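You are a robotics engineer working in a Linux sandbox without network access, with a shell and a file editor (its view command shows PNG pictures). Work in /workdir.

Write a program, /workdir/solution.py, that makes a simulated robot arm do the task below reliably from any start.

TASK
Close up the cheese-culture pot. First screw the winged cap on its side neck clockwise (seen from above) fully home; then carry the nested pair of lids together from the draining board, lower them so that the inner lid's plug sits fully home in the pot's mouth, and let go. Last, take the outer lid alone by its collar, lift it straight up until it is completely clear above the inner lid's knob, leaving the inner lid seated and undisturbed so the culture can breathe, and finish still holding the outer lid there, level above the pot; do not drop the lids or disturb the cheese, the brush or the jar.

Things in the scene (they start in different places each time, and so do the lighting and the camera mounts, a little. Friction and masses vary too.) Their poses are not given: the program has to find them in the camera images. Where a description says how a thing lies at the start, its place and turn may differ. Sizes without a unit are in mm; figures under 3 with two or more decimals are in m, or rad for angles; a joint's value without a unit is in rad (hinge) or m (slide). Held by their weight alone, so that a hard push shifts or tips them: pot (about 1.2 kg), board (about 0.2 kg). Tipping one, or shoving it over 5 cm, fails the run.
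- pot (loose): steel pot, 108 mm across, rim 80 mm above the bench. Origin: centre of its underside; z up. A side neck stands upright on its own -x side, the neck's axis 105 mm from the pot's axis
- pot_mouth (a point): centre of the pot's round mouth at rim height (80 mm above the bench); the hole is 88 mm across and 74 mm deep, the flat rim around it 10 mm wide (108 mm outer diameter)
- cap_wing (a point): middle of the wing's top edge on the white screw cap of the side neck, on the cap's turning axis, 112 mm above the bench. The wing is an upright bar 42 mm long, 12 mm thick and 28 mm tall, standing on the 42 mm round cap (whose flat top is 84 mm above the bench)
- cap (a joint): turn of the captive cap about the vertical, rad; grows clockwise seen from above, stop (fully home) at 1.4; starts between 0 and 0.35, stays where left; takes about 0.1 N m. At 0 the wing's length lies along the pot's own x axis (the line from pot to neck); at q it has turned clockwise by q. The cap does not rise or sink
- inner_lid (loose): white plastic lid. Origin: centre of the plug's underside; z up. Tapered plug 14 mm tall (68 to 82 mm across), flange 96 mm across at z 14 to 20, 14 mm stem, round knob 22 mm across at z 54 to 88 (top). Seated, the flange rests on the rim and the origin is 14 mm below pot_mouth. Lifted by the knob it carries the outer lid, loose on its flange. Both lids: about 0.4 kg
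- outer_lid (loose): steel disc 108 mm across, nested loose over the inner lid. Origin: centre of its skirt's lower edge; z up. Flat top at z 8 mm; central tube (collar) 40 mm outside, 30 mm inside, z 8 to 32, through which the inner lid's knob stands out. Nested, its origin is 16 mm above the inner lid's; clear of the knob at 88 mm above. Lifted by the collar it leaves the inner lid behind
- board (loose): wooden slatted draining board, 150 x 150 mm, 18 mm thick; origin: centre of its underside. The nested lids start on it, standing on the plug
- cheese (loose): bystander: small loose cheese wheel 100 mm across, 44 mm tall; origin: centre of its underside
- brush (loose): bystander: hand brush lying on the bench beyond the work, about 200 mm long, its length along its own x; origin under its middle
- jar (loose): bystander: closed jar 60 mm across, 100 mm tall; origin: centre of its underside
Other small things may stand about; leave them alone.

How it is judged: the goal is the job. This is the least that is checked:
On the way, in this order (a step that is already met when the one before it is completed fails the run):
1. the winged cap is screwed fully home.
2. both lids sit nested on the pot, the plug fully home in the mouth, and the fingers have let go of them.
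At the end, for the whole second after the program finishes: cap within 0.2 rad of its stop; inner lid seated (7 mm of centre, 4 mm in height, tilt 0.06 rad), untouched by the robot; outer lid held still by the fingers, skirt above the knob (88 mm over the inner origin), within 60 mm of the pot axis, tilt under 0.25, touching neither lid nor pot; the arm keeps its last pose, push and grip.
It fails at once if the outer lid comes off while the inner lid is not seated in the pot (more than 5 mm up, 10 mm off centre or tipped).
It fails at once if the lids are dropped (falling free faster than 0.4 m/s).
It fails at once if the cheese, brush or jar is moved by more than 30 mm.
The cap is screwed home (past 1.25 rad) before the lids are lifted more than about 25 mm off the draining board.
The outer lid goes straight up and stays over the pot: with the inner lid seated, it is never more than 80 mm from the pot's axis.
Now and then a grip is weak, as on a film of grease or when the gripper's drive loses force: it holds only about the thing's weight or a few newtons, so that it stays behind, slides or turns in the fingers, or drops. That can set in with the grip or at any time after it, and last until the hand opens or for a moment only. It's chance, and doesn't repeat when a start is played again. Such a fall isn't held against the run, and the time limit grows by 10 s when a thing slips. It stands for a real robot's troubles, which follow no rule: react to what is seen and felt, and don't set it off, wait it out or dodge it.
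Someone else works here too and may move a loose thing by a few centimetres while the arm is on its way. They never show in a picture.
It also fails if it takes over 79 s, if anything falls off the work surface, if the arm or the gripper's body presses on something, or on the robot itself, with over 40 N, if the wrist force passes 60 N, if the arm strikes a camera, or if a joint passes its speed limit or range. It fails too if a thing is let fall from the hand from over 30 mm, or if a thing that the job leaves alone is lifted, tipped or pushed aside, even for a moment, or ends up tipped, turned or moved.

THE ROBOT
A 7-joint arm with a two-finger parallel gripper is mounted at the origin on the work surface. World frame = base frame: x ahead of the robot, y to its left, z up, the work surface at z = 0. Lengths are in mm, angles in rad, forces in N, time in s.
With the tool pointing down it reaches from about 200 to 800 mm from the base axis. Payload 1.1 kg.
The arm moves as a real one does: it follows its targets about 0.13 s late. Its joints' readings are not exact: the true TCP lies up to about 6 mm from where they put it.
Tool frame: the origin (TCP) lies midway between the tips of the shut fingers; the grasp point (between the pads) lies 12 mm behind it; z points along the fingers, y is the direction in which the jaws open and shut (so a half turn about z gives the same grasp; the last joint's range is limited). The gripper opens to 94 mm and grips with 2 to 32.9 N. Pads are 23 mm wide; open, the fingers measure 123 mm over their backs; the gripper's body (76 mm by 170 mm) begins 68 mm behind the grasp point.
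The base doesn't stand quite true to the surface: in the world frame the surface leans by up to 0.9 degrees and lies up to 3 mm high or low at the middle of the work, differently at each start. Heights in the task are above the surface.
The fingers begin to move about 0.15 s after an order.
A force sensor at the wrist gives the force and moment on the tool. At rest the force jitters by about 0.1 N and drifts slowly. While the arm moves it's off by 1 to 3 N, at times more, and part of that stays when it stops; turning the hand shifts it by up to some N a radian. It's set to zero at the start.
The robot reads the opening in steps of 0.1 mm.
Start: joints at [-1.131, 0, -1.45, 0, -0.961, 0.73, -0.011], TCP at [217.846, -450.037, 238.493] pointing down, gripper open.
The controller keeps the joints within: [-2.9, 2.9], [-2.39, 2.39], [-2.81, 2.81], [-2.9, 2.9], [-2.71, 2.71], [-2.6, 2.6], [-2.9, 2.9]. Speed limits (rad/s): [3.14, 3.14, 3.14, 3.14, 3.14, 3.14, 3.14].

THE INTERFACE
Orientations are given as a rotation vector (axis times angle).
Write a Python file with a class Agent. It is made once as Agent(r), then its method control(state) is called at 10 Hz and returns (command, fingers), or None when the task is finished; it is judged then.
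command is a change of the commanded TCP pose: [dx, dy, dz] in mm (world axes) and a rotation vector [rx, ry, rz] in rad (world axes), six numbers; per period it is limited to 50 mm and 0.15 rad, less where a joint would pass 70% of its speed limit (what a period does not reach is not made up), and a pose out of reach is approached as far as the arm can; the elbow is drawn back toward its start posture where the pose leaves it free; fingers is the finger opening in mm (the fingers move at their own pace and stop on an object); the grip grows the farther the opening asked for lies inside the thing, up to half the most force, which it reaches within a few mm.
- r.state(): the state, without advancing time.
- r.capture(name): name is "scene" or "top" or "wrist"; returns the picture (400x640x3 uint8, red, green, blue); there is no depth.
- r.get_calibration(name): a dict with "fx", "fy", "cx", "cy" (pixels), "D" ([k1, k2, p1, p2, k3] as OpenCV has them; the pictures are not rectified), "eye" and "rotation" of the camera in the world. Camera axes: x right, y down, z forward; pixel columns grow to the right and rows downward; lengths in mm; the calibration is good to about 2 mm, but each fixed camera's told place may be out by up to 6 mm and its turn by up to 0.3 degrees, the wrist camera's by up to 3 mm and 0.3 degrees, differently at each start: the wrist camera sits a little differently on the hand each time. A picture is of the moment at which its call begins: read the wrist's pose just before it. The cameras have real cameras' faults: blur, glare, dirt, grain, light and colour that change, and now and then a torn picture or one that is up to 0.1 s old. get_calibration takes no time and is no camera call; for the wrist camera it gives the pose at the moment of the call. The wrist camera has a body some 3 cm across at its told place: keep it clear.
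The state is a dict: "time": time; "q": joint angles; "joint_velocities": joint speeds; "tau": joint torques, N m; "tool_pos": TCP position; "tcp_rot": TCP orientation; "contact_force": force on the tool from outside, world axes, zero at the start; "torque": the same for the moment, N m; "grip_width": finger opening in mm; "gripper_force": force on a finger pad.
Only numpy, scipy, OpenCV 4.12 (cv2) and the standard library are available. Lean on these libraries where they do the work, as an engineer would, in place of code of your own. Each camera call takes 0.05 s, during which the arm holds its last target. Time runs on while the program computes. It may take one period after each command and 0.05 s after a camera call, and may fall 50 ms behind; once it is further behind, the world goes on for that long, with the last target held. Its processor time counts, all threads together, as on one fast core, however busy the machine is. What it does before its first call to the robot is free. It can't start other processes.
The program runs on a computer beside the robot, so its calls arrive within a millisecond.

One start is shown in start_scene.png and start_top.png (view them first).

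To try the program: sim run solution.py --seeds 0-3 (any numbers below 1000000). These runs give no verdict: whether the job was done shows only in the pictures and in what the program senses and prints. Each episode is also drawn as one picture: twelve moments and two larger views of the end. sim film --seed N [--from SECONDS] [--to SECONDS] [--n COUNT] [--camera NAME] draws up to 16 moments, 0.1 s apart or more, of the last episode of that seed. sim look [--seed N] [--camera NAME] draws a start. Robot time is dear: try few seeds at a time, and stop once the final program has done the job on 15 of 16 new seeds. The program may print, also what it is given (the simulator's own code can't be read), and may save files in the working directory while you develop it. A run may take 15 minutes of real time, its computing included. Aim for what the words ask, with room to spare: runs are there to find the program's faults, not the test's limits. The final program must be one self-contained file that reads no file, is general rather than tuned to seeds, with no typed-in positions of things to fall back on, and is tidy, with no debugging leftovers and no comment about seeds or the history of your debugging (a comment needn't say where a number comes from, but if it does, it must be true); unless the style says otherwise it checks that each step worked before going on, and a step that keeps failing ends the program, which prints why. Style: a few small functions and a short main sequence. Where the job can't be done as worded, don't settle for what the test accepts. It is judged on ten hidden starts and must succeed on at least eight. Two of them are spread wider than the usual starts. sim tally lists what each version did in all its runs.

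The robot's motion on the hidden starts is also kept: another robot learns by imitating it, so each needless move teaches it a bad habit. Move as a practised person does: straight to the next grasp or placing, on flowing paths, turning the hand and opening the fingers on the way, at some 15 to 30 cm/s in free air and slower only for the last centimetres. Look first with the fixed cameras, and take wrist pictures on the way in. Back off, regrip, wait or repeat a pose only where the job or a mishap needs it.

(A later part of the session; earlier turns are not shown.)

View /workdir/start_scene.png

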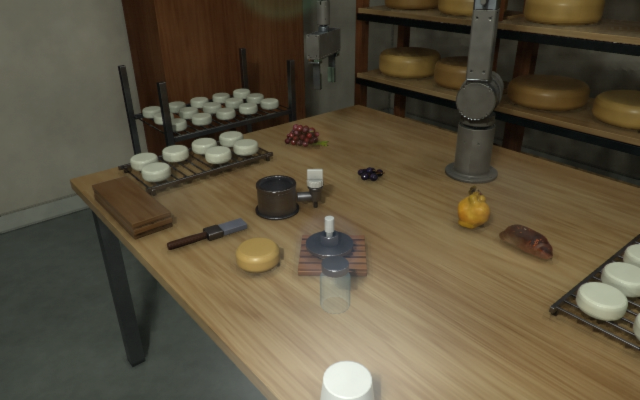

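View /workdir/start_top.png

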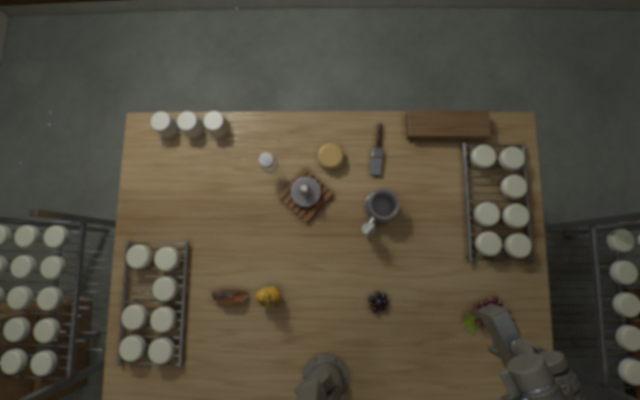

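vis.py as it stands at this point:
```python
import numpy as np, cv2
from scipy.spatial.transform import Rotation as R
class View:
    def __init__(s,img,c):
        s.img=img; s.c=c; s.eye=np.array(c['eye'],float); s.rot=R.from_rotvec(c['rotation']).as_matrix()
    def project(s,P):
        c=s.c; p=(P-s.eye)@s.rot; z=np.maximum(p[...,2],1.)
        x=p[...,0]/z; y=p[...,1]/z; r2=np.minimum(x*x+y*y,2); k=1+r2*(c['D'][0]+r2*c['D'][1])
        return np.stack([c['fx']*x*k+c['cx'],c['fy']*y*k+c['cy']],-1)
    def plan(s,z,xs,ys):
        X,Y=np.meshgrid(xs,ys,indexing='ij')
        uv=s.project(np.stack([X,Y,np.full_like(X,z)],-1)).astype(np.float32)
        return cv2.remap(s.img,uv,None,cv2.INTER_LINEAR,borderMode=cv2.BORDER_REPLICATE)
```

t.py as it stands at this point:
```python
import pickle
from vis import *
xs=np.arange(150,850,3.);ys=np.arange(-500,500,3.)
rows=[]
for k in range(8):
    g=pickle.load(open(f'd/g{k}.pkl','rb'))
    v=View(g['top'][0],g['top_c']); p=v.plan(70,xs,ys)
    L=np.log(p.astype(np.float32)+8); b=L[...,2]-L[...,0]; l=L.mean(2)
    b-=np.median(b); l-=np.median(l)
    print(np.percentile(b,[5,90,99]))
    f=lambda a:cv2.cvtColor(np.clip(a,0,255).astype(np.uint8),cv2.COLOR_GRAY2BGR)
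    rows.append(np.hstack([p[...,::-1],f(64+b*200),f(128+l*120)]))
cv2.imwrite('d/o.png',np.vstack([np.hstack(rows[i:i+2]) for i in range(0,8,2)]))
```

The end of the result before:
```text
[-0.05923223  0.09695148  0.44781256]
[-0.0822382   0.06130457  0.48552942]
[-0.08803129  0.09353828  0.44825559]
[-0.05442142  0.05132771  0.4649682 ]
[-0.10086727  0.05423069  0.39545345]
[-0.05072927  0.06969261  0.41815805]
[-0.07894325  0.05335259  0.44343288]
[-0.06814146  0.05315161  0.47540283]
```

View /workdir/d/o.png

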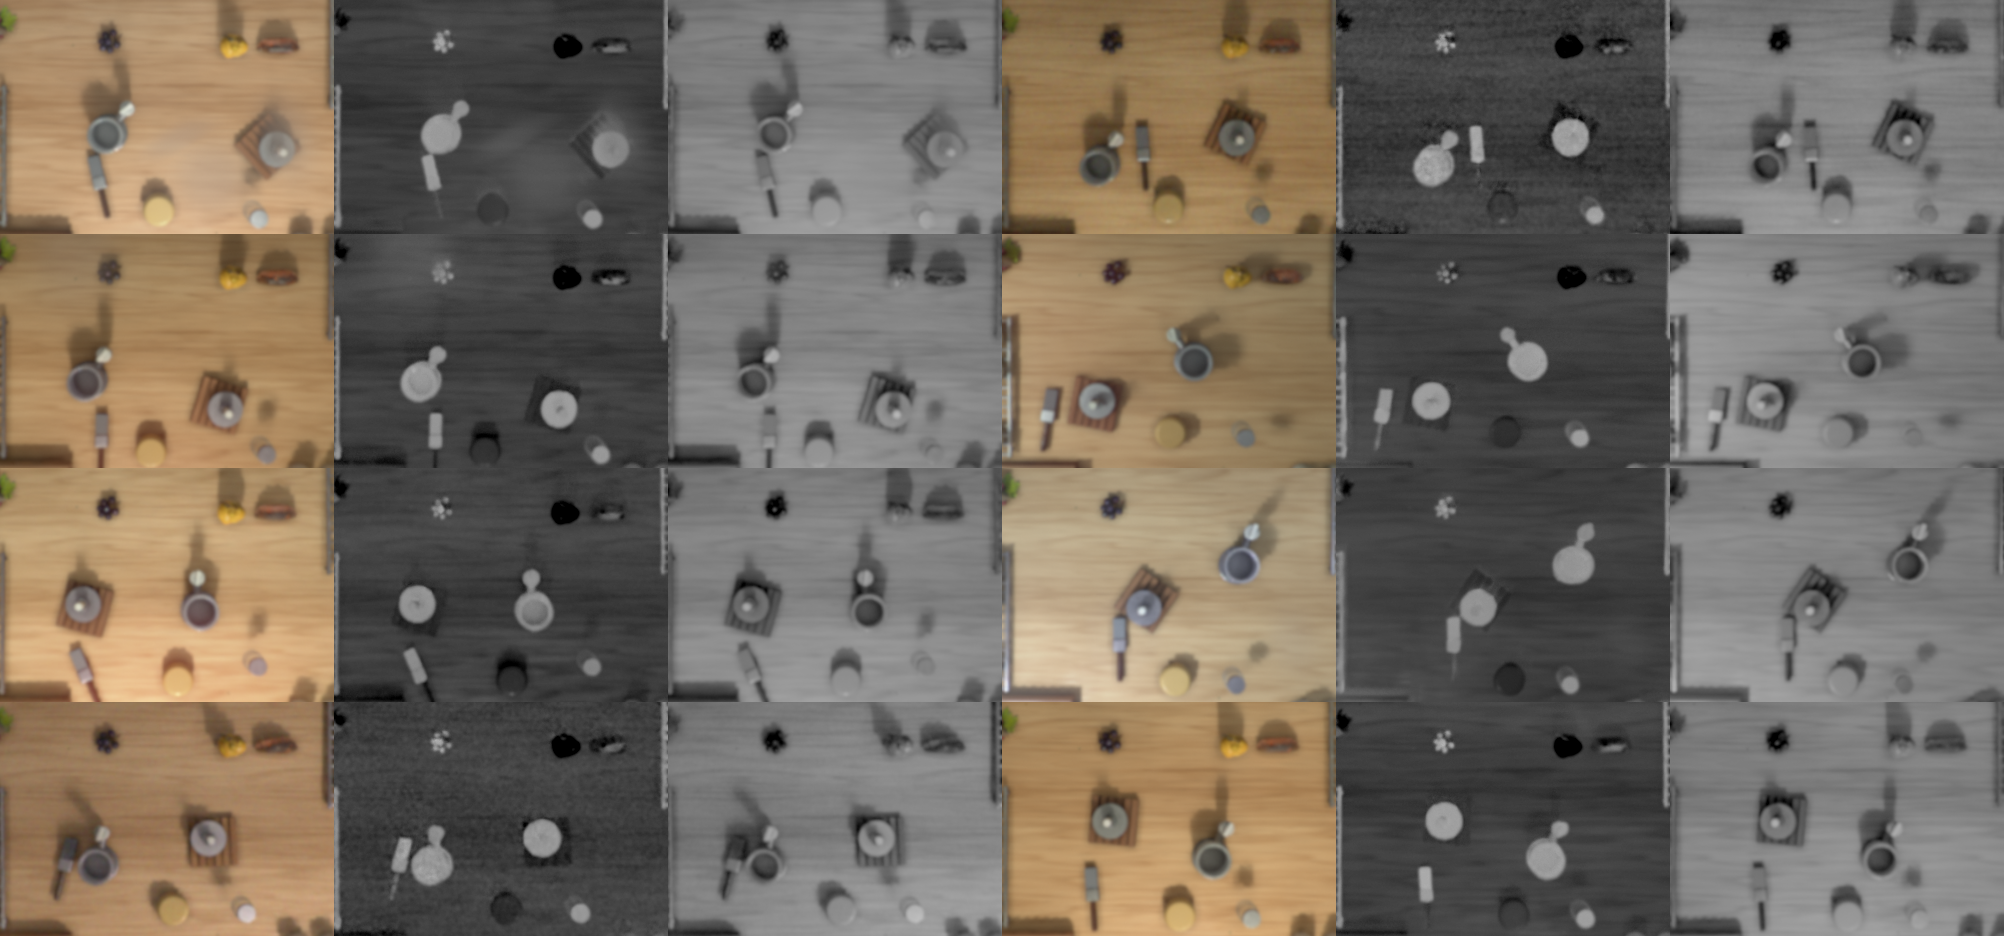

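```bash
cd /workdir; cat >> vis.py <<'E'
def ring_mean(a,r0,r1,step):
    n=int(r1/step)+1; d=np.hypot(*np.mgrid[-n:n+1,-n:n+1])*step
    k=((d>=r0)&(d<=r1)).astype(np.float32)
    return cv2.filter2D(a,-1,k/k.sum(),borderType=cv2.BORDER_REPLICATE)
def survey(v):
    step=4.; xs=np.arange(130,860,step); ys=np.arange(-560,560,step)
    def maps(z):
        L=np.log(v.plan(z,xs,ys).astype(np.float32)+8); b=L[...,2]-L[...,0]; l=L.mean(2)
        return b-np.median(b), l-np.median(l)
    rm=lambda a,r0,r1:ring_mean(a,r0,r1,step)
    b,l=maps(80)
    pot=np.minimum(rm(b,0,30),rm(b,36,50))-rm(b,66,80)+0.5*np.clip(rm(l,44,54)-rm(l,0,32),-.5,.3)
    b,l=maps(42); bk,lk=maps(102)
    lid=np.minimum(rm(b,0,30),rm(b,36,50))-rm(b,60,74)+0.5*np.clip(rm(lk,0,9)-rm(lk,18,34),-.5,.3)
    out=[]
    for m in (pot,lid):
        i,j=np.unravel_index(m.argmax(),m.shape); p=np.array([xs[i],ys[j]])
        m2=m.copy(); m2[np.hypot(xs[:,None]-p[0],ys[None]-p[1])<70]=-1
        out.append((p,m.max(),m2.max()))
    b,l=maps(95); w=rm(b+0.5*l,0,18)
    a=np.linspace(-np.pi,np.pi,180,endpoint=False); p=out[0][0]
    q=p-105*np.c_[np.cos(a),np.sin(a)]
    sc=cv2.remap(w,((q[:,1]-ys[0])/step).astype(np.float32)[None],((q[:,0]-xs[0])/step).astype(np.float32)[None],cv2.INTER_LINEAR)[0]
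    return out,a[sc.argmax()],sc.max(),sc[np.abs(np.angle(np.exp(1j*(a-a[sc.argmax()]))))>.5].max()
E
cat > t.py <<'E'
import pickle,time
from vis import *
for k in range(8):
    g=pickle.load(open(f'd/g{k}.pkl','rb'))
    t=time.process_time();print(survey(View(g['top'][0],g['top_c'])),time.process_time()-t)
E
python3 t.py
cat vis.py > ex.py; cat >> ex.py <<'E'
import pickle,os
def down(yaw): return R.from_euler('z',yaw)*R.from_euler('x',np.pi)
class Agent:
    def __init__(s,r):
        s.r=r; s.g=s.main(); s.log=[]; s.pics=[]; s.f=94
    def control(s,st):
        s.st=st
        c=next(s.g,None)
        if c is None:
            k=len([f for f in os.listdir('d') if f.startswith('e')])
            pickle.dump((s.log,s.pics,s.sv),open('d/e%d.pkl'%k,'wb')); return None
        s.log.append((st,s.p.copy(),s.yaw)); return c,s.f
    def go(s,p,yaw,v=250,wait=6):
        p0=s.p.copy(); y0=s.yaw; n=int(max(np.linalg.norm(p-p0)/v*15,abs(yaw-y0)*15/1.2,3))
        for i in range(1,n+1):
            u=i/n; u=u*u*(3-2*u); q=p0+u*(p-p0); y=y0+u*(yaw-y0)
            c=[*(q-s.p),0,0,y-s.yaw]; s.p=q; s.yaw=y; yield c
        for i in range(wait): yield [0]*6
    def pic(s,tag,cam='wrist'):
        st=s.r.state(); c=s.r.get_calibration(cam); s.pics.append((tag,cam,st,c,s.r.capture(cam)))
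    def main(s):
        r=s.r; s.p=np.array(s.st['tool_pos']); m=R.from_rotvec(s.st['tcp_rot']).as_matrix(); s.yaw=np.arctan2(m[1,0],m[0,0])
        s.sv=survey(View(r.capture('top'),r.get_calibration('top'))); (pot,lid),a=[o[0] for o in s.sv[0]],s.sv[1]
        cap=pot-105*np.array([np.cos(a),np.sin(a)]); y=np.pi+a-0.17
        for p,yy,f in (([*(cap+[-10,-100]),240],y-.2,94),([*cap,220],y,60),([*cap,165],y,44),([*cap,128],y,44),([*cap,150],y-1.2,44),
              ([*(lid+pot)/2,200],y-1.2,60),([*lid,190],y-1.2,60),([*lid,150],y-1.2,60),([*lid,120],y-1.2,22),([*pot,170],y-1.2,0)):
            s.f=f
            yield from s.go(np.array(p),yy); s.pic('x')
        s.pic('x','scene'); s.pic('x','top')
        yield [0]*6
E
sim run ex.py --seeds 0-3; ls pics
```

```text
([(array([ 554., -180.]), np.float32(0.5394137), np.float32(0.28205016)), (array([ 554., -184.]), np.float32(0.38399786), np.float32(0.38003558))], np.float64(-0.6981317007977319), np.float32(0.48840797), np.float32(0.36622936)) 0.17487171599999995
([(array([ 646., -208.]), np.float32(0.59800404), np.float32(0.5712297)), (array([562., 208.]), np.float32(0.7205241), np.float32(0.35119116))], np.float64(-0.593411945678072), np.float32(0.46817333), np.float32(0.1524491)) 0.04097168600000001
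([(array([ 594., -240.]), np.float32(0.55385506), np.float32(0.5106576)), (array([678., 180.]), np.float32(0.6396166), np.float32(0.36015177))], np.float64(-0.593411945678072), np.float32(0.5038166), np.float32(0.19338354)) 0.037786403999999996
([(array([530.,  72.]), np.float32(0.6068498), np.float32(0.48347065)), (array([ 658., -224.]), np.float32(0.5786574), np.float32(0.44308513))], np.float64(0.6632251157578453), np.float32(0.4048601), np.float32(0.020140447)) 0.043013736000000025
([(array([578.,  96.]), np.float32(0.45416746), np.float32(0.43758926)), (array([ 562., -256.]), np.float32(0.6161599), np.float32(0.3191592))], np.float64(0.06981317007977328), np.float32(0.44157574), np.float32(0.124468304)) 0.03830883500000004
([(array([442., 208.]), np.float32(0.5502056), np.float32(0.3645405)), (array([570., -76.]), np.float32(0.53933555), np.float32(0.35998407))], np.float64(-0.34906585039886595), np.float32(0.424371), np.float32(0.03422022)) 0.041408815999999904
([(array([ 642., -204.]), np.float32(0.5525304), np.float32(0.53653216)), (array([562., 128.]), np.float32(0.63703716), np.float32(0.36835206))], np.float64(-0.13962634015954611), np.float32(0.44377118), np.float32(0.25131243)) 0.038462125000000125
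([(array([618., 128.]), np.float32(0.56700647), np.float32(0.47084418)), (array([ 506., -180.]), np.float32(0.6413993), np.float32(0.36426163))], np.float64(-0.4537856055185254), np.float32(0.4652685), np.float32(0.12141388)) 0.04341057699999995
seed 0: ran (14.7 s, 0.05 s of it while the program computed)
  peaks (forces smoothed over 0.04 s; joint_speed as a share of its limit): {'wrist_N': 1.46, 'joint_speed': 0.38}
seed 1: ran (17.6 s, 0.05 s of it while the program computed)
  peaks (forces smoothed over 0.04 s; joint_speed as a share of its limit): {'wrist_N': 1.07, 'joint_speed': 0.4}
seed 2: ran (18.3 s, 0.05 s of it while the program computed)
  peaks (forces smoothed over 0.04 s; joint_speed as a share of its limit): {'wrist_N': 1.18, 'joint_speed': 0.38}; upsets: ['pot was moved 19 mm at 4.8 s']
seed 3: ran (18.65 s)
  peaks (forces smoothed over 0.04 s; joint_speed as a share of its limit): {'wrist_N': 1.47, 'joint_speed': 0.38}; upsets: ['pot was moved 25 mm at 2.9 s']
seed 0 drawn, picture: /workdir/pics/film_12_0.png
seed 1 drawn, picture: /workdir/pics/film_12_1.png
seed 2 drawn, picture: /workdir/pics/film_12_2.png
seed 3 drawn, picture: /workdir/pics/film_12_3.png
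4 run
film_12_0.png
film_12_1.png
film_12_2.png
film_12_3.png
```

```bash
cd /workdir; cat > t.py <<'E'
import pickle,numpy as np,cv2
for k in range(4):
    log,pics,sv=pickle.load(open(f'd/e{k}.pkl','rb'))
    ims=[p[4][...,::-1] for p in pics]
    cv2.imwrite(f'd/w{k}.png',np.vstack([np.hstack(ims[i:i+3]) for i in range(0,12,3)]))
np.set_printoptions(precision=2,suppress=True,linewidth=200)
log,pics,sv=pickle.load(open(f'd/e1.pkl','rb'))
from scipy.spatial.transform import Rotation as R
for st,p,y in log[:110]:
    m=R.from_rotvec(st['tcp_rot']).as_matrix()
    print('%.2f'%st['time'],p,st['tool_pos']-p,'%.3f %.3f'%(y,np.arctan2(m[1,0],m[0,0])%(2*np.pi)),m[:2,2]*1000,st['contact_force'],st['torque'],st['grip_width'])
print(log[-1][0]['q'])
E
python3 t.py
```

View /workdir/d/w1.png

View /workdir/d/w3.png

```text
0.00 [ 218.71 -447.96  237.68] [-1.03 -1.67 -0.01] 2.028 2.022 [-0.72  1.7 ] [0. 0. 0.] [ 0.   -0.01  0.  ] 94.01
0.20 [ 221.67 -443.13  237.71] [-3.99 -6.49 -0.04] 2.047 2.022 [-0.72  1.7 ] [-0.05 -0.04 -0.08] [0. 0. 0.] 94.01
0.30 [ 226.41 -435.44  237.76] [ -8.62 -14.11  -0.05] 2.078 2.025 [-0.72  1.61] [-0.47 -0.19 -0.25] [-0.03  0.04 -0.  ] 94.01
0.40 [ 232.75 -425.13  237.83] [-12.37 -21.53   0.4 ] 2.119 2.041 [ 0.29 -0.48] [ 0.01 -0.46  0.47] [-0.03  0.01 -0.01] 94.01
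0.50 [ 240.52 -412.5   237.91] [-15.62 -26.16   0.45] 2.169 2.070 [0.01 0.11] [-0.2   0.43  0.41] [-0.02  0.01 -0.01] 94.01
0.60 [ 249.55 -397.81  238.01] [-18.21 -30.32   0.62] 2.227 2.110 [ 0.09 -0.04] [ 0.02  0.12 -0.08] [-0.01  0.01 -0.  ] 94.01
0.70 [ 259.69 -381.33  238.12] [-20.49 -34.14   0.78] 2.292 2.160 [ 0.23 -0.27] [ 0.16 -0.17 -0.83] [-0.03 -0.   -0.  ] 94.01
0.80 [ 270.74 -363.35  238.23] [-22.55 -37.59   0.85] 2.363 2.217 [ 0.3  -0.35] [-0.13 -0.38  0.07] [-0.01  0.01 -0.  ] 94.01
0.90 [ 282.56 -344.14  238.36] [-24.45 -40.74   0.91] 2.439 2.280 [ 0.39 -0.48] [0.09 0.4  0.06] [-0.01  0.02 -0.01] 94.01
1.00 [ 294.97 -323.97  238.49] [-26.05 -43.35   0.94] 2.519 2.350 [ 0.47 -0.54] [ 0.14 -0.19  0.79] [-0.01  0.01 -0.  ] 94.01
1.10 [ 307.8  -303.11  238.63] [-27.3  -45.38   0.98] 2.602 2.424 [ 0.56 -0.6 ] [-0.62  0.27 -0.15] [-0.01  0.   -0.01] 94.01
1.20 [ 320.89 -281.84  238.76] [-28.17 -46.8    1.  ] 2.686 2.503 [ 0.67 -0.66] [ 0.26  0.37 -0.36] [-0.    0.01 -0.  ] 94.01
1.30 [ 334.05 -260.43  238.9 ] [-28.67 -47.6    1.03] 2.771 2.584 [ 0.76 -0.68] [-0.08  0.48  1.2 ] [ 0.01  0.   -0.01] 94.01
1.40 [ 347.14 -239.16  239.04] [-28.79 -47.79   1.04] 2.855 2.668 [ 0.85 -0.68] [ 0.96  0.82 -0.35] [-0.    0.01 -0.01] 94.01
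1.50 [ 359.97 -218.3   239.18] [-28.52 -47.36   1.06] 2.937 2.752 [ 0.93 -0.67] [ 0.32  0.6  -0.21] [ 0.    0.   -0.01] 94.01
1.60 [ 372.38 -198.13  239.31] [-27.88 -46.31   1.07] 3.017 2.836 [ 1.   -0.62] [-0.15  1.99 -0.94] [-0.01  0.   -0.02] 94.01
1.70 [ 384.19 -178.91  239.44] [-26.86 -44.62   1.07] 3.093 2.919 [ 1.03 -0.56] [-0.27  0.41 -0.34] [ 0.    0.   -0.01] 94.01
1.80 [ 395.25 -160.93  239.55] [-25.87 -42.07   0.95] 3.164 3.000 [ 1.08 -0.51] [-0.12  1.64  0.83] [ 0.   -0.02 -0.02] 94.01
1.90 [ 405.39 -144.46  239.66] [-25.62 -38.38   0.84] 3.230 3.076 [ 1.06 -0.43] [0.7  1.4  0.99] [ 0.02 -0.   -0.01] 94.01
2.00 [ 414.42 -129.77  239.76] [-25.49 -34.01  -0.35] 3.288 3.149 [-1.56  0.79] [ 0.43  1.38 -0.44] [ 0.02 -0.   -0.03] 94.01
2.10 [ 422.19 -117.14  239.84] [-23.46 -29.8   -0.53] 3.338 3.215 [-2.34  1.  ] [ 0.45  1.46 -0.14] [ 0.   -0.01 -0.02] 94.01
2.20 [ 428.53 -106.83  239.91] [-20.55 -25.15  -0.43] 3.379 3.275 [-2.18  0.84] [ 1.1   1.87 -0.81] [ 0.01 -0.01 -0.02] 94.01
2.30 [433.27 -99.13 239.96] [-17.33 -19.81  -0.4 ] 3.409 3.327 [-2.29  0.78] [1.08 1.73 0.13] [ 0.01 -0.02 -0.02] 94.01
2.40 [436.23 -94.31 239.99] [-13.22 -13.97  -0.09] 3.428 3.370 [-2.1   0.67] [0.55 1.18 0.63] [ 0.   -0.   -0.02] 94.01
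2.50 [437.26 -92.64 240.  ] [-7.48 -7.87  0.45] 3.435 3.402 [-0.56  0.25] [0.71 1.87 0.04] [ 0.02 -0.02 -0.01] 94.01
2.60 [437.26 -92.64 240.  ] [-3.09 -2.77  0.54] 3.435 3.423 [-0.45  0.22] [ 0.31  1.88 -0.01] [ 0.02 -0.02 -0.01] 94.01
2.70 [437.26 -92.64 240.  ] [-1.01 -0.49  0.52] 3.435 3.433 [-0.65  0.25] [0.35 1.4  0.16] [ 0.01 -0.01 -0.01] 94.01
2.80 [437.26 -92.64 240.  ] [-0.37 -0.13  0.59] 3.435 3.435 [-0.58  0.22] [ 0.19  1.5  -0.04] [ 0.01 -0.   -0.03] 94.01
2.90 [437.26 -92.64 240.  ] [-0.13 -0.18  0.71] 3.435 3.435 [-0.31  0.16] [ 0.12  1.48 -0.18] [-0.   -0.   -0.03] 94.01
3.00 [437.26 -92.64 240.  ] [ 0.01 -0.22  0.78] 3.435 3.435 [-0.12  0.1 ] [-0.05  1.46 -0.02] [-0.01 -0.   -0.03] 94.01
3.10 [437.26 -92.64 240.  ] [ 0.09 -0.23  0.8 ] 3.435 3.435 [-0.07  0.1 ] [0.02 1.52 0.01] [ 0.01 -0.   -0.03] 94.01
3.20 [438.   -85.24 238.52] [-0.61 -7.65  2.29] 3.450 3.435 [-0.04  0.09] [ 0.22  1.57 -0.06] [ 0.   -0.02 -0.02] 94.01
3.35 [439.85 -66.72 234.81] [ -2.32 -25.66   5.99] 3.487 3.436 [-0.04  0.06] [-0.25  0.77 -0.17] [-0.02  0.01 -0.02] 94.01
3.45 [442.26 -42.64 230.  ] [ -3.5 -43.7  10.8] 3.535 3.450 [-0.04  0.01] [0.04 0.7  0.47] [-0.06  0.02 -0.03] 89.607
3.55 [444.67 -18.57 225.19] [ -2.51 -52.58  13.51] 3.583 3.481 [ 2.4  -0.38] [ 0.18  1.12 -0.29] [-0.05 -0.01 -0.03] 71.876
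3.65 [446.52  -0.05 221.48] [ -2.19 -49.13  12.22] 3.620 3.525 [ 0.61 -0.01] [ 0.31  1.36 -1.16] [-0.02  0.   -0.03] 61.523
3.75 [447.26   7.36 220.  ] [ -0.7  -33.15   9.7 ] 3.635 3.572 [ 1.81 -0.01] [ 1.5   1.98 -0.28] [ 0.03  0.01 -0.02] 60.214000000000006
3.85 [447.26   7.36 220.  ] [  1.13 -13.86   7.55] 3.635 3.610 [5.2  0.01] [ 0.55  2.54 -0.41] [ 0.05  0.01 -0.  ] 59.976
3.95 [447.26   7.36 220.  ] [ 1.96 -3.26  5.49] 3.635 3.631 [6.   0.13] [-0.17  2.01 -0.78] [ 0.05 -0.01 -0.01] 59.976
4.05 [447.26   7.36 220.  ] [ 1.3  -0.48  3.42] 3.635 3.636 [3.45 0.12] [ 0.11  2.   -0.09] [ 0.01  0.   -0.03] 59.976
4.15 [447.26   7.36 220.  ] [ 0.81 -0.34  2.29] 3.635 3.636 [1.93 0.09] [ 0.34  1.59 -0.07] [ 0.01 -0.02 -0.04] 59.976
4.25 [447.26   7.36 220.  ] [ 0.53 -0.35  1.7 ] 3.635 3.635 [1.15 0.08] [ 0.22  1.45 -0.18] [-0.01 -0.   -0.02] 59.976
4.35 [447.26   7.36 220.  ] [ 0.36 -0.34  1.33] 3.635 3.635 [0.64 0.1 ] [0.07 1.73 0.04] [-0.   -0.   -0.02] 59.976
4.45 [447.26   7.36 205.74] [ 0.26 -0.34 15.37] 3.635 3.635 [0.32 0.09] [ 0.03  1.56 -0.1 ] [ 0.01 -0.02 -0.02] 59.976
4.60 [447.26   7.36 179.26] [ 0.85 -0.34 40.44] 3.635 3.635 [2.24 0.08] [0.47 1.39 1.19] [-0.    0.   -0.02] 59.976
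4.70 [447.26   7.36 165.  ] [ 1.8  -0.34 43.53] 3.635 3.635 [5.11 0.09] [0.8  0.89 0.61] [-0.01 -0.01 -0.02] 55.57300000000001
4.80 [447.26   7.36 165.  ] [ 0.84 -0.34 21.65] 3.635 3.635 [1.68 0.1 ] [0.32 1.57 0.03] [-0.   -0.01 -0.01] 45.577
4.90 [447.26   7.36 165.  ] [-1.15 -0.34  4.57] 3.635 3.635 [-4.44  0.08] [-0.01  1.7  -1.04] [-0.01 -0.01 -0.02] 44.149
5.00 [447.26   7.36 165.  ] [-0.99 -0.34  0.32] 3.635 3.635 [-3.95  0.08] [-0.01  1.24 -0.13] [-0.01 -0.   -0.02] 44.03
5.10 [447.26   7.36 165.  ] [-0.01 -0.34  0.43] 3.635 3.635 [-1.09  0.08] [0.29 1.76 0.01] [-0.   -0.01 -0.02] 44.03
5.20 [447.26   7.36 165.  ] [ 0.06 -0.34  0.44] 3.635 3.635 [-0.87  0.09] [0.26 1.7  0.15] [ 0.   -0.01 -0.02] 44.03
5.30 [447.26   7.36 165.  ] [ 0.05 -0.34  0.43] 3.635 3.635 [-0.89  0.09] [0.29 1.63 0.15] [-0.    0.01 -0.02] 44.03
5.40 [447.26   7.36 155.41] [ 0.06 -0.35 10.02] 3.635 3.635 [-0.88  0.08] [0.24 1.59 0.21] [ 0.   -0.   -0.03] 44.03
5.55 [447.26   7.36 137.59] [ 0.8  -0.34 27.58] 3.635 3.635 [1.52 0.08] [0.5  1.58 0.89] [-0.01 -0.01 -0.02] 44.03
5.65 [447.26   7.36 128.  ] [ 2.14 -0.33 30.96] 3.635 3.635 [6.75 0.11] [0.65 1.68 0.43] [-0.01  0.01 -0.02] 44.03
5.75 [447.26   7.36 128.  ] [ 1.08 -0.34 15.72] 3.635 3.635 [3.47 0.1 ] [ 0.44  2.57 -0.48] [ 0.   -0.   -0.02] 44.03
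5.85 [447.26   7.36 128.  ] [-0.92 -0.34  3.29] 3.635 3.635 [-2.92  0.09] [ 0.05  1.57 -0.84] [-0.01  0.01 -0.03] 44.03
5.95 [447.26   7.36 128.  ] [-0.84 -0.35  0.25] 3.635 3.635 [-3.04  0.07] [-0.16  1.82 -0.31] [ 0.   -0.01 -0.04] 44.03
6.05 [447.26   7.36 128.  ] [-0.16 -0.35  0.33] 3.635 3.635 [-1.12  0.08] [0.11 1.68 0.17] [-0.01 -0.   -0.02] 44.03
6.15 [447.26   7.36 128.  ] [-0.12 -0.34  0.34] 3.635 3.635 [-1.01  0.08] [0.03 1.67 0.15] [-0.01  0.   -0.03] 44.03
6.25 [447.26   7.36 128.  ] [-0.13 -0.35  0.32] 3.635 3.635 [-1.04  0.08] [-0.02  1.72  0.15] [-0.    0.   -0.02] 44.03
6.35 [447.26   7.36 128.32] [-0.13 -0.34  0.01] 3.617 3.635 [-1.03  0.08] [-0.03  1.58  0.  ] [-0.01  0.   -0.03] 44.03
6.50 [447.26   7.36 129.22] [-0.13 -0.35 -0.89] 3.568 3.632 [-1.05  0.08] [0.1  1.5  0.07] [ 0.    0.01 -0.02] 44.03
6.60 [447.26   7.36 130.6 ] [-0.13 -0.34 -2.27] 3.493 3.614 [-1.03  0.09] [ 0.27  1.72 -0.11] [ 0.   -0.   -0.03] 44.03
6.70 [447.26   7.36 132.36] [-0.13 -0.34 -4.03] 3.397 3.570 [-1.05  0.08] [-0.35  0.85  0.39] [-0.01  0.01 -0.02] 44.03
6.80 [447.26   7.36 134.41] [-0.16 -0.34 -6.09] 3.285 3.502 [-1.13  0.08] [ 0.41  1.8  -0.65] [-0.01 -0.04 -0.02] 44.03
6.90 [447.26   7.36 136.66] [-0.96 -0.34 -8.34] 3.163 3.411 [-3.81  0.07] [ 0.43  1.31 -0.32] [-0.   -0.   -0.02] 44.03
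7.00 [447.26   7.36 139.  ] [ -1.51  -0.35 -10.34] 3.035 3.304 [-6.01  0.06] [ 0.26  1.13 -0.03] [-0.01  0.01 -0.02] 44.03
7.10 [447.26   7.36 141.34] [ -0.93  -0.35 -11.08] 2.907 3.185 [-5.71  0.06] [0.05 1.48 0.22] [-0.   -0.01 -0.01] 44.03
7.20 [447.26   7.36 143.59] [ -0.81  -0.35 -11.58] 2.785 3.060 [-6.49  0.07] [-0.09  1.24 -0.49] [ 0.   -0.   -0.02] 44.03
7.30 [447.26   7.36 145.64] [ -0.82  -0.34 -11.29] 2.673 2.934 [-6.53  0.06] [ 0.34  0.21 -0.53] [ 0.   -0.   -0.02] 44.03
7.40 [447.26   7.36 147.4 ] [ -0.72  -0.34 -10.72] 2.577 2.812 [-6.29  0.07] [ 0.37  0.4  -0.07] [-0.   -0.01 -0.01] 44.03
7.50 [447.26   7.36 148.78] [-0.67 -0.35 -9.99] 2.501 2.699 [-6.22  0.07] [0.44 0.46 0.53] [ 0.   -0.01 -0.01] 44.03
7.60 [447.26   7.36 149.68] [-0.63 -0.35 -9.07] 2.452 2.601 [-6.17  0.06] [ 0.41  0.66 -0.31] [-0.   -0.01 -0.01] 44.03
7.70 [447.26   7.36 150.  ] [-0.59 -0.35 -7.94] 2.435 2.523 [-6.12  0.06] [0.35 0.24 0.15] [-0.01  0.   -0.02] 44.03
7.80 [447.26   7.36 150.  ] [-0.55 -0.34 -6.93] 2.435 2.470 [-6.03  0.06] [0.12 0.34 0.53] [-0. -0. -0.] 44.03
7.90 [447.26   7.36 150.  ] [-0.84 -0.35 -6.12] 2.435 2.445 [-6.71  0.07] [ 0.28  0.37 -0.21] [-0.01 -0.01 -0.01] 44.03
8.00 [447.26   7.36 150.  ] [-0.69 -0.34 -3.93] 2.435 2.437 [-5.24  0.07] [0.35 0.49 0.23] [-0.   -0.01 -0.01] 44.03
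8.10 [447.26   7.36 150.  ] [-0.08 -0.34 -1.74] 2.435 2.435 [-2.3   0.08] [0.19 0.5  0.24] [ 0.01  0.   -0.01] 44.03
8.20 [447.26   7.36 150.  ] [ 0.17 -0.34 -0.46] 2.435 2.435 [-0.74  0.08] [ 0.49  0.76 -0.08] [ 0.01 -0.    0.  ] 44.03
8.30 [447.26   7.36 150.  ] [ 0.22 -0.34  0.17] 2.435 2.435 [-0.16  0.09] [0.22 0.55 0.16] [ 0.   -0.   -0.01] 44.03
8.40 [451.37   5.02 151.4 ] [-3.88  1.99 -0.92] 2.435 2.435 [0.06 0.09] [0.42 0.44 0.09] [ 0.    0.01 -0.  ] 44.03
8.55 [462.52  -1.31 155.2 ] [-14.8    8.33  -3.97] 2.435 2.435 [0.36 0.1 ] [-0.    0.65 -0.32] [ 0.01  0.01 -0.01] 44.03
8.65 [478.95 -10.65 160.8 ] [-28.26  17.55  -5.55] 2.435 2.439 [2.98 0.16] [-0.38  1.22  0.  ] [ 0.05  0.02 -0.01] 48.43300000000001
8.75 [498.91 -21.99 167.6 ] [-38.94  24.56  -8.42] 2.435 2.441 [2.46 0.11] [ 0.18  0.81 -0.11] [ 0.02  0.03 -0.01] 58.429
8.85 [520.63 -34.32 175.  ] [-45.55  28.71 -10.99] 2.435 2.442 [1.77 0.07] [0.13 0.15 0.04] [ 0.02  0.03 -0.01] 59.857
8.95 [542.35 -46.66 182.4 ] [-48.29  30.57 -12.01] 2.435 2.441 [1.43 0.04] [-0.4   0.71 -0.57] [ 0.01  0.01 -0.01] 59.976
9.05 [562.3 -58.  189.2] [-47.02  30.11 -11.63] 2.435 2.441 [ 1.43 -0.01] [ 1.02  0.47 -0.41] [-0.    0.01 -0.01] 59.976
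9.15 [578.74 -67.33 194.8 ] [-41.84  27.34  -9.97] 2.435 2.441 [ 1.5  -0.04] [0.46 0.46 0.62] [ 0.   -0.   -0.01] 59.976
9.25 [589.89 -73.67 198.6 ] [-32.74  22.26  -7.04] 2.435 2.440 [ 1.68 -0.09] [1.   0.54 0.47] [-0.   -0.03 -0.01] 59.976
9.35 [594. -76. 200.] [-19.73  14.88  -2.85] 2.435 2.440 [ 1.94 -0.15] [ 0.35 -0.19  0.22] [-0.02 -0.04 -0.01] 59.976
9.45 [594. -76. 200.] [-7.51  7.87  1.02] 2.435 2.439 [ 2.33 -0.22] [0.62 0.5  0.11] [-0.02 -0.04 -0.  ] 59.976
9.55 [594. -76. 200.] [-1.52  4.04  2.69] 2.435 2.439 [ 2.34 -0.22] [0.84 0.74 0.37] [-0.01 -0.03 -0.01] 59.976
9.65 [594. -76. 200.] [-0.38  2.19  2.47] 2.435 2.438 [ 1.21 -0.07] [0.45 0.38 0.14] [-0.01 -0.01 -0.01] 59.976
9.75 [594. -76. 200.] [-0.39  1.17  2.06] 2.435 2.437 [0.56 0.02] [0.3  0.62 0.42] [0.01 0.   0.  ] 59.976
9.85 [594. -76. 200.] [-0.29  0.48  1.68] 2.435 2.436 [0.41 0.03] [0.1  0.5  0.26] [-0.    0.01 -0.01] 59.976
9.95 [594. -76. 200.] [-0.25  0.06  1.21] 2.435 2.435 [-0.09  0.09] [ 0.05  0.49 -0.06] [ 0. -0. -0.] 59.976
10.05 [596.19 -81.08 199.66] [-2.44  4.91  1.17] 2.435 2.435 [-0.56  0.17] [0.3  0.58 0.17] [-0.01  0.   -0.  ] 59.976
10.20 [602.08 -94.68 198.74] [-7.84 17.86  2.15] 2.435 2.435 [-0.22  0.14] [0.39 0.83 0.29] [ 0.02  0.01 -0.02] 59.976
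10.30 [ 610.59 -114.37  197.41] [-14.04  33.2    3.76] 2.435 2.437 [0.6  0.05] [0.81 0.72 0.1 ] [ 0.06 -0.   -0.01] 59.976
10.40 [ 620.69 -137.72  195.83] [-18.84  45.04   4.68] 2.435 2.437 [ 0.81 -0.  ] [ 0.4   1.02 -0.16] [ 0.03  0.02 -0.  ] 59.976
10.50 [ 631.31 -162.28  194.17] [-21.47  51.41   4.82] 2.435 2.437 [0.45 0.03] [ 0.85  0.75 -0.34] [ 0.03  0.01 -0.01] 59.976
10.60 [ 641.41 -185.63  192.59] [-21.97  52.5    4.58] 2.435 2.436 [-0.04  0.11] [ 1.35  0.75 -0.28] [ 0.01 -0.   -0.01] 59.976
10.70 [ 649.92 -205.32  191.26] [-20.15  48.11   4.03] 2.435 2.435 [-0.3   0.17] [0.17 0.2  0.55] [ 0.   -0.01 -0.01] 59.976
10.80 [ 655.81 -218.92  190.34] [-16.06  38.18   3.04] 2.435 2.435 [-0.47  0.21] [-0.22  1.15 -0.31] [-0.01 -0.02 -0.01] 59.976
10.90 [ 658. -224.  190.] [-9.7  22.72  1.57] 2.435 2.434 [-0.62  0.26] [0.51 0.41 0.53] [-0.03 -0.02 -0.01] 59.976
11.00 [ 658. -224.  190.] [-3.58  7.64  0.07] 2.435 2.433 [-0.67  0.28] [ 0.65 -0.68  0.1 ] [-0.04 -0.02 -0.01] 59.976
11.10 [ 658. -224.  190.] [-0.83  0.3  -0.63] 2.435 2.432 [-1.18  0.47] [ 0.33 -0.   -0.02] [-0.04 -0.01 -0.01] 59.976
11.20 [ 658. -224.  190.] [-0.24 -0.92  0.04] 2.435 2.433 [-0.91  0.41] [0.32 0.52 0.25] [ 0.01 -0.   -0.01] 59.976
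11.30 [ 658. -224.  190.] [-0.16 -0.97  0.24] 2.435 2.434 [-0.87  0.39] [ 0.21  0.3  -0.19] [-0.01  0.01 -0.01] 59.976
[ 0.12  0.12 -1.48  0.   -0.88  0.66  0.83]
```

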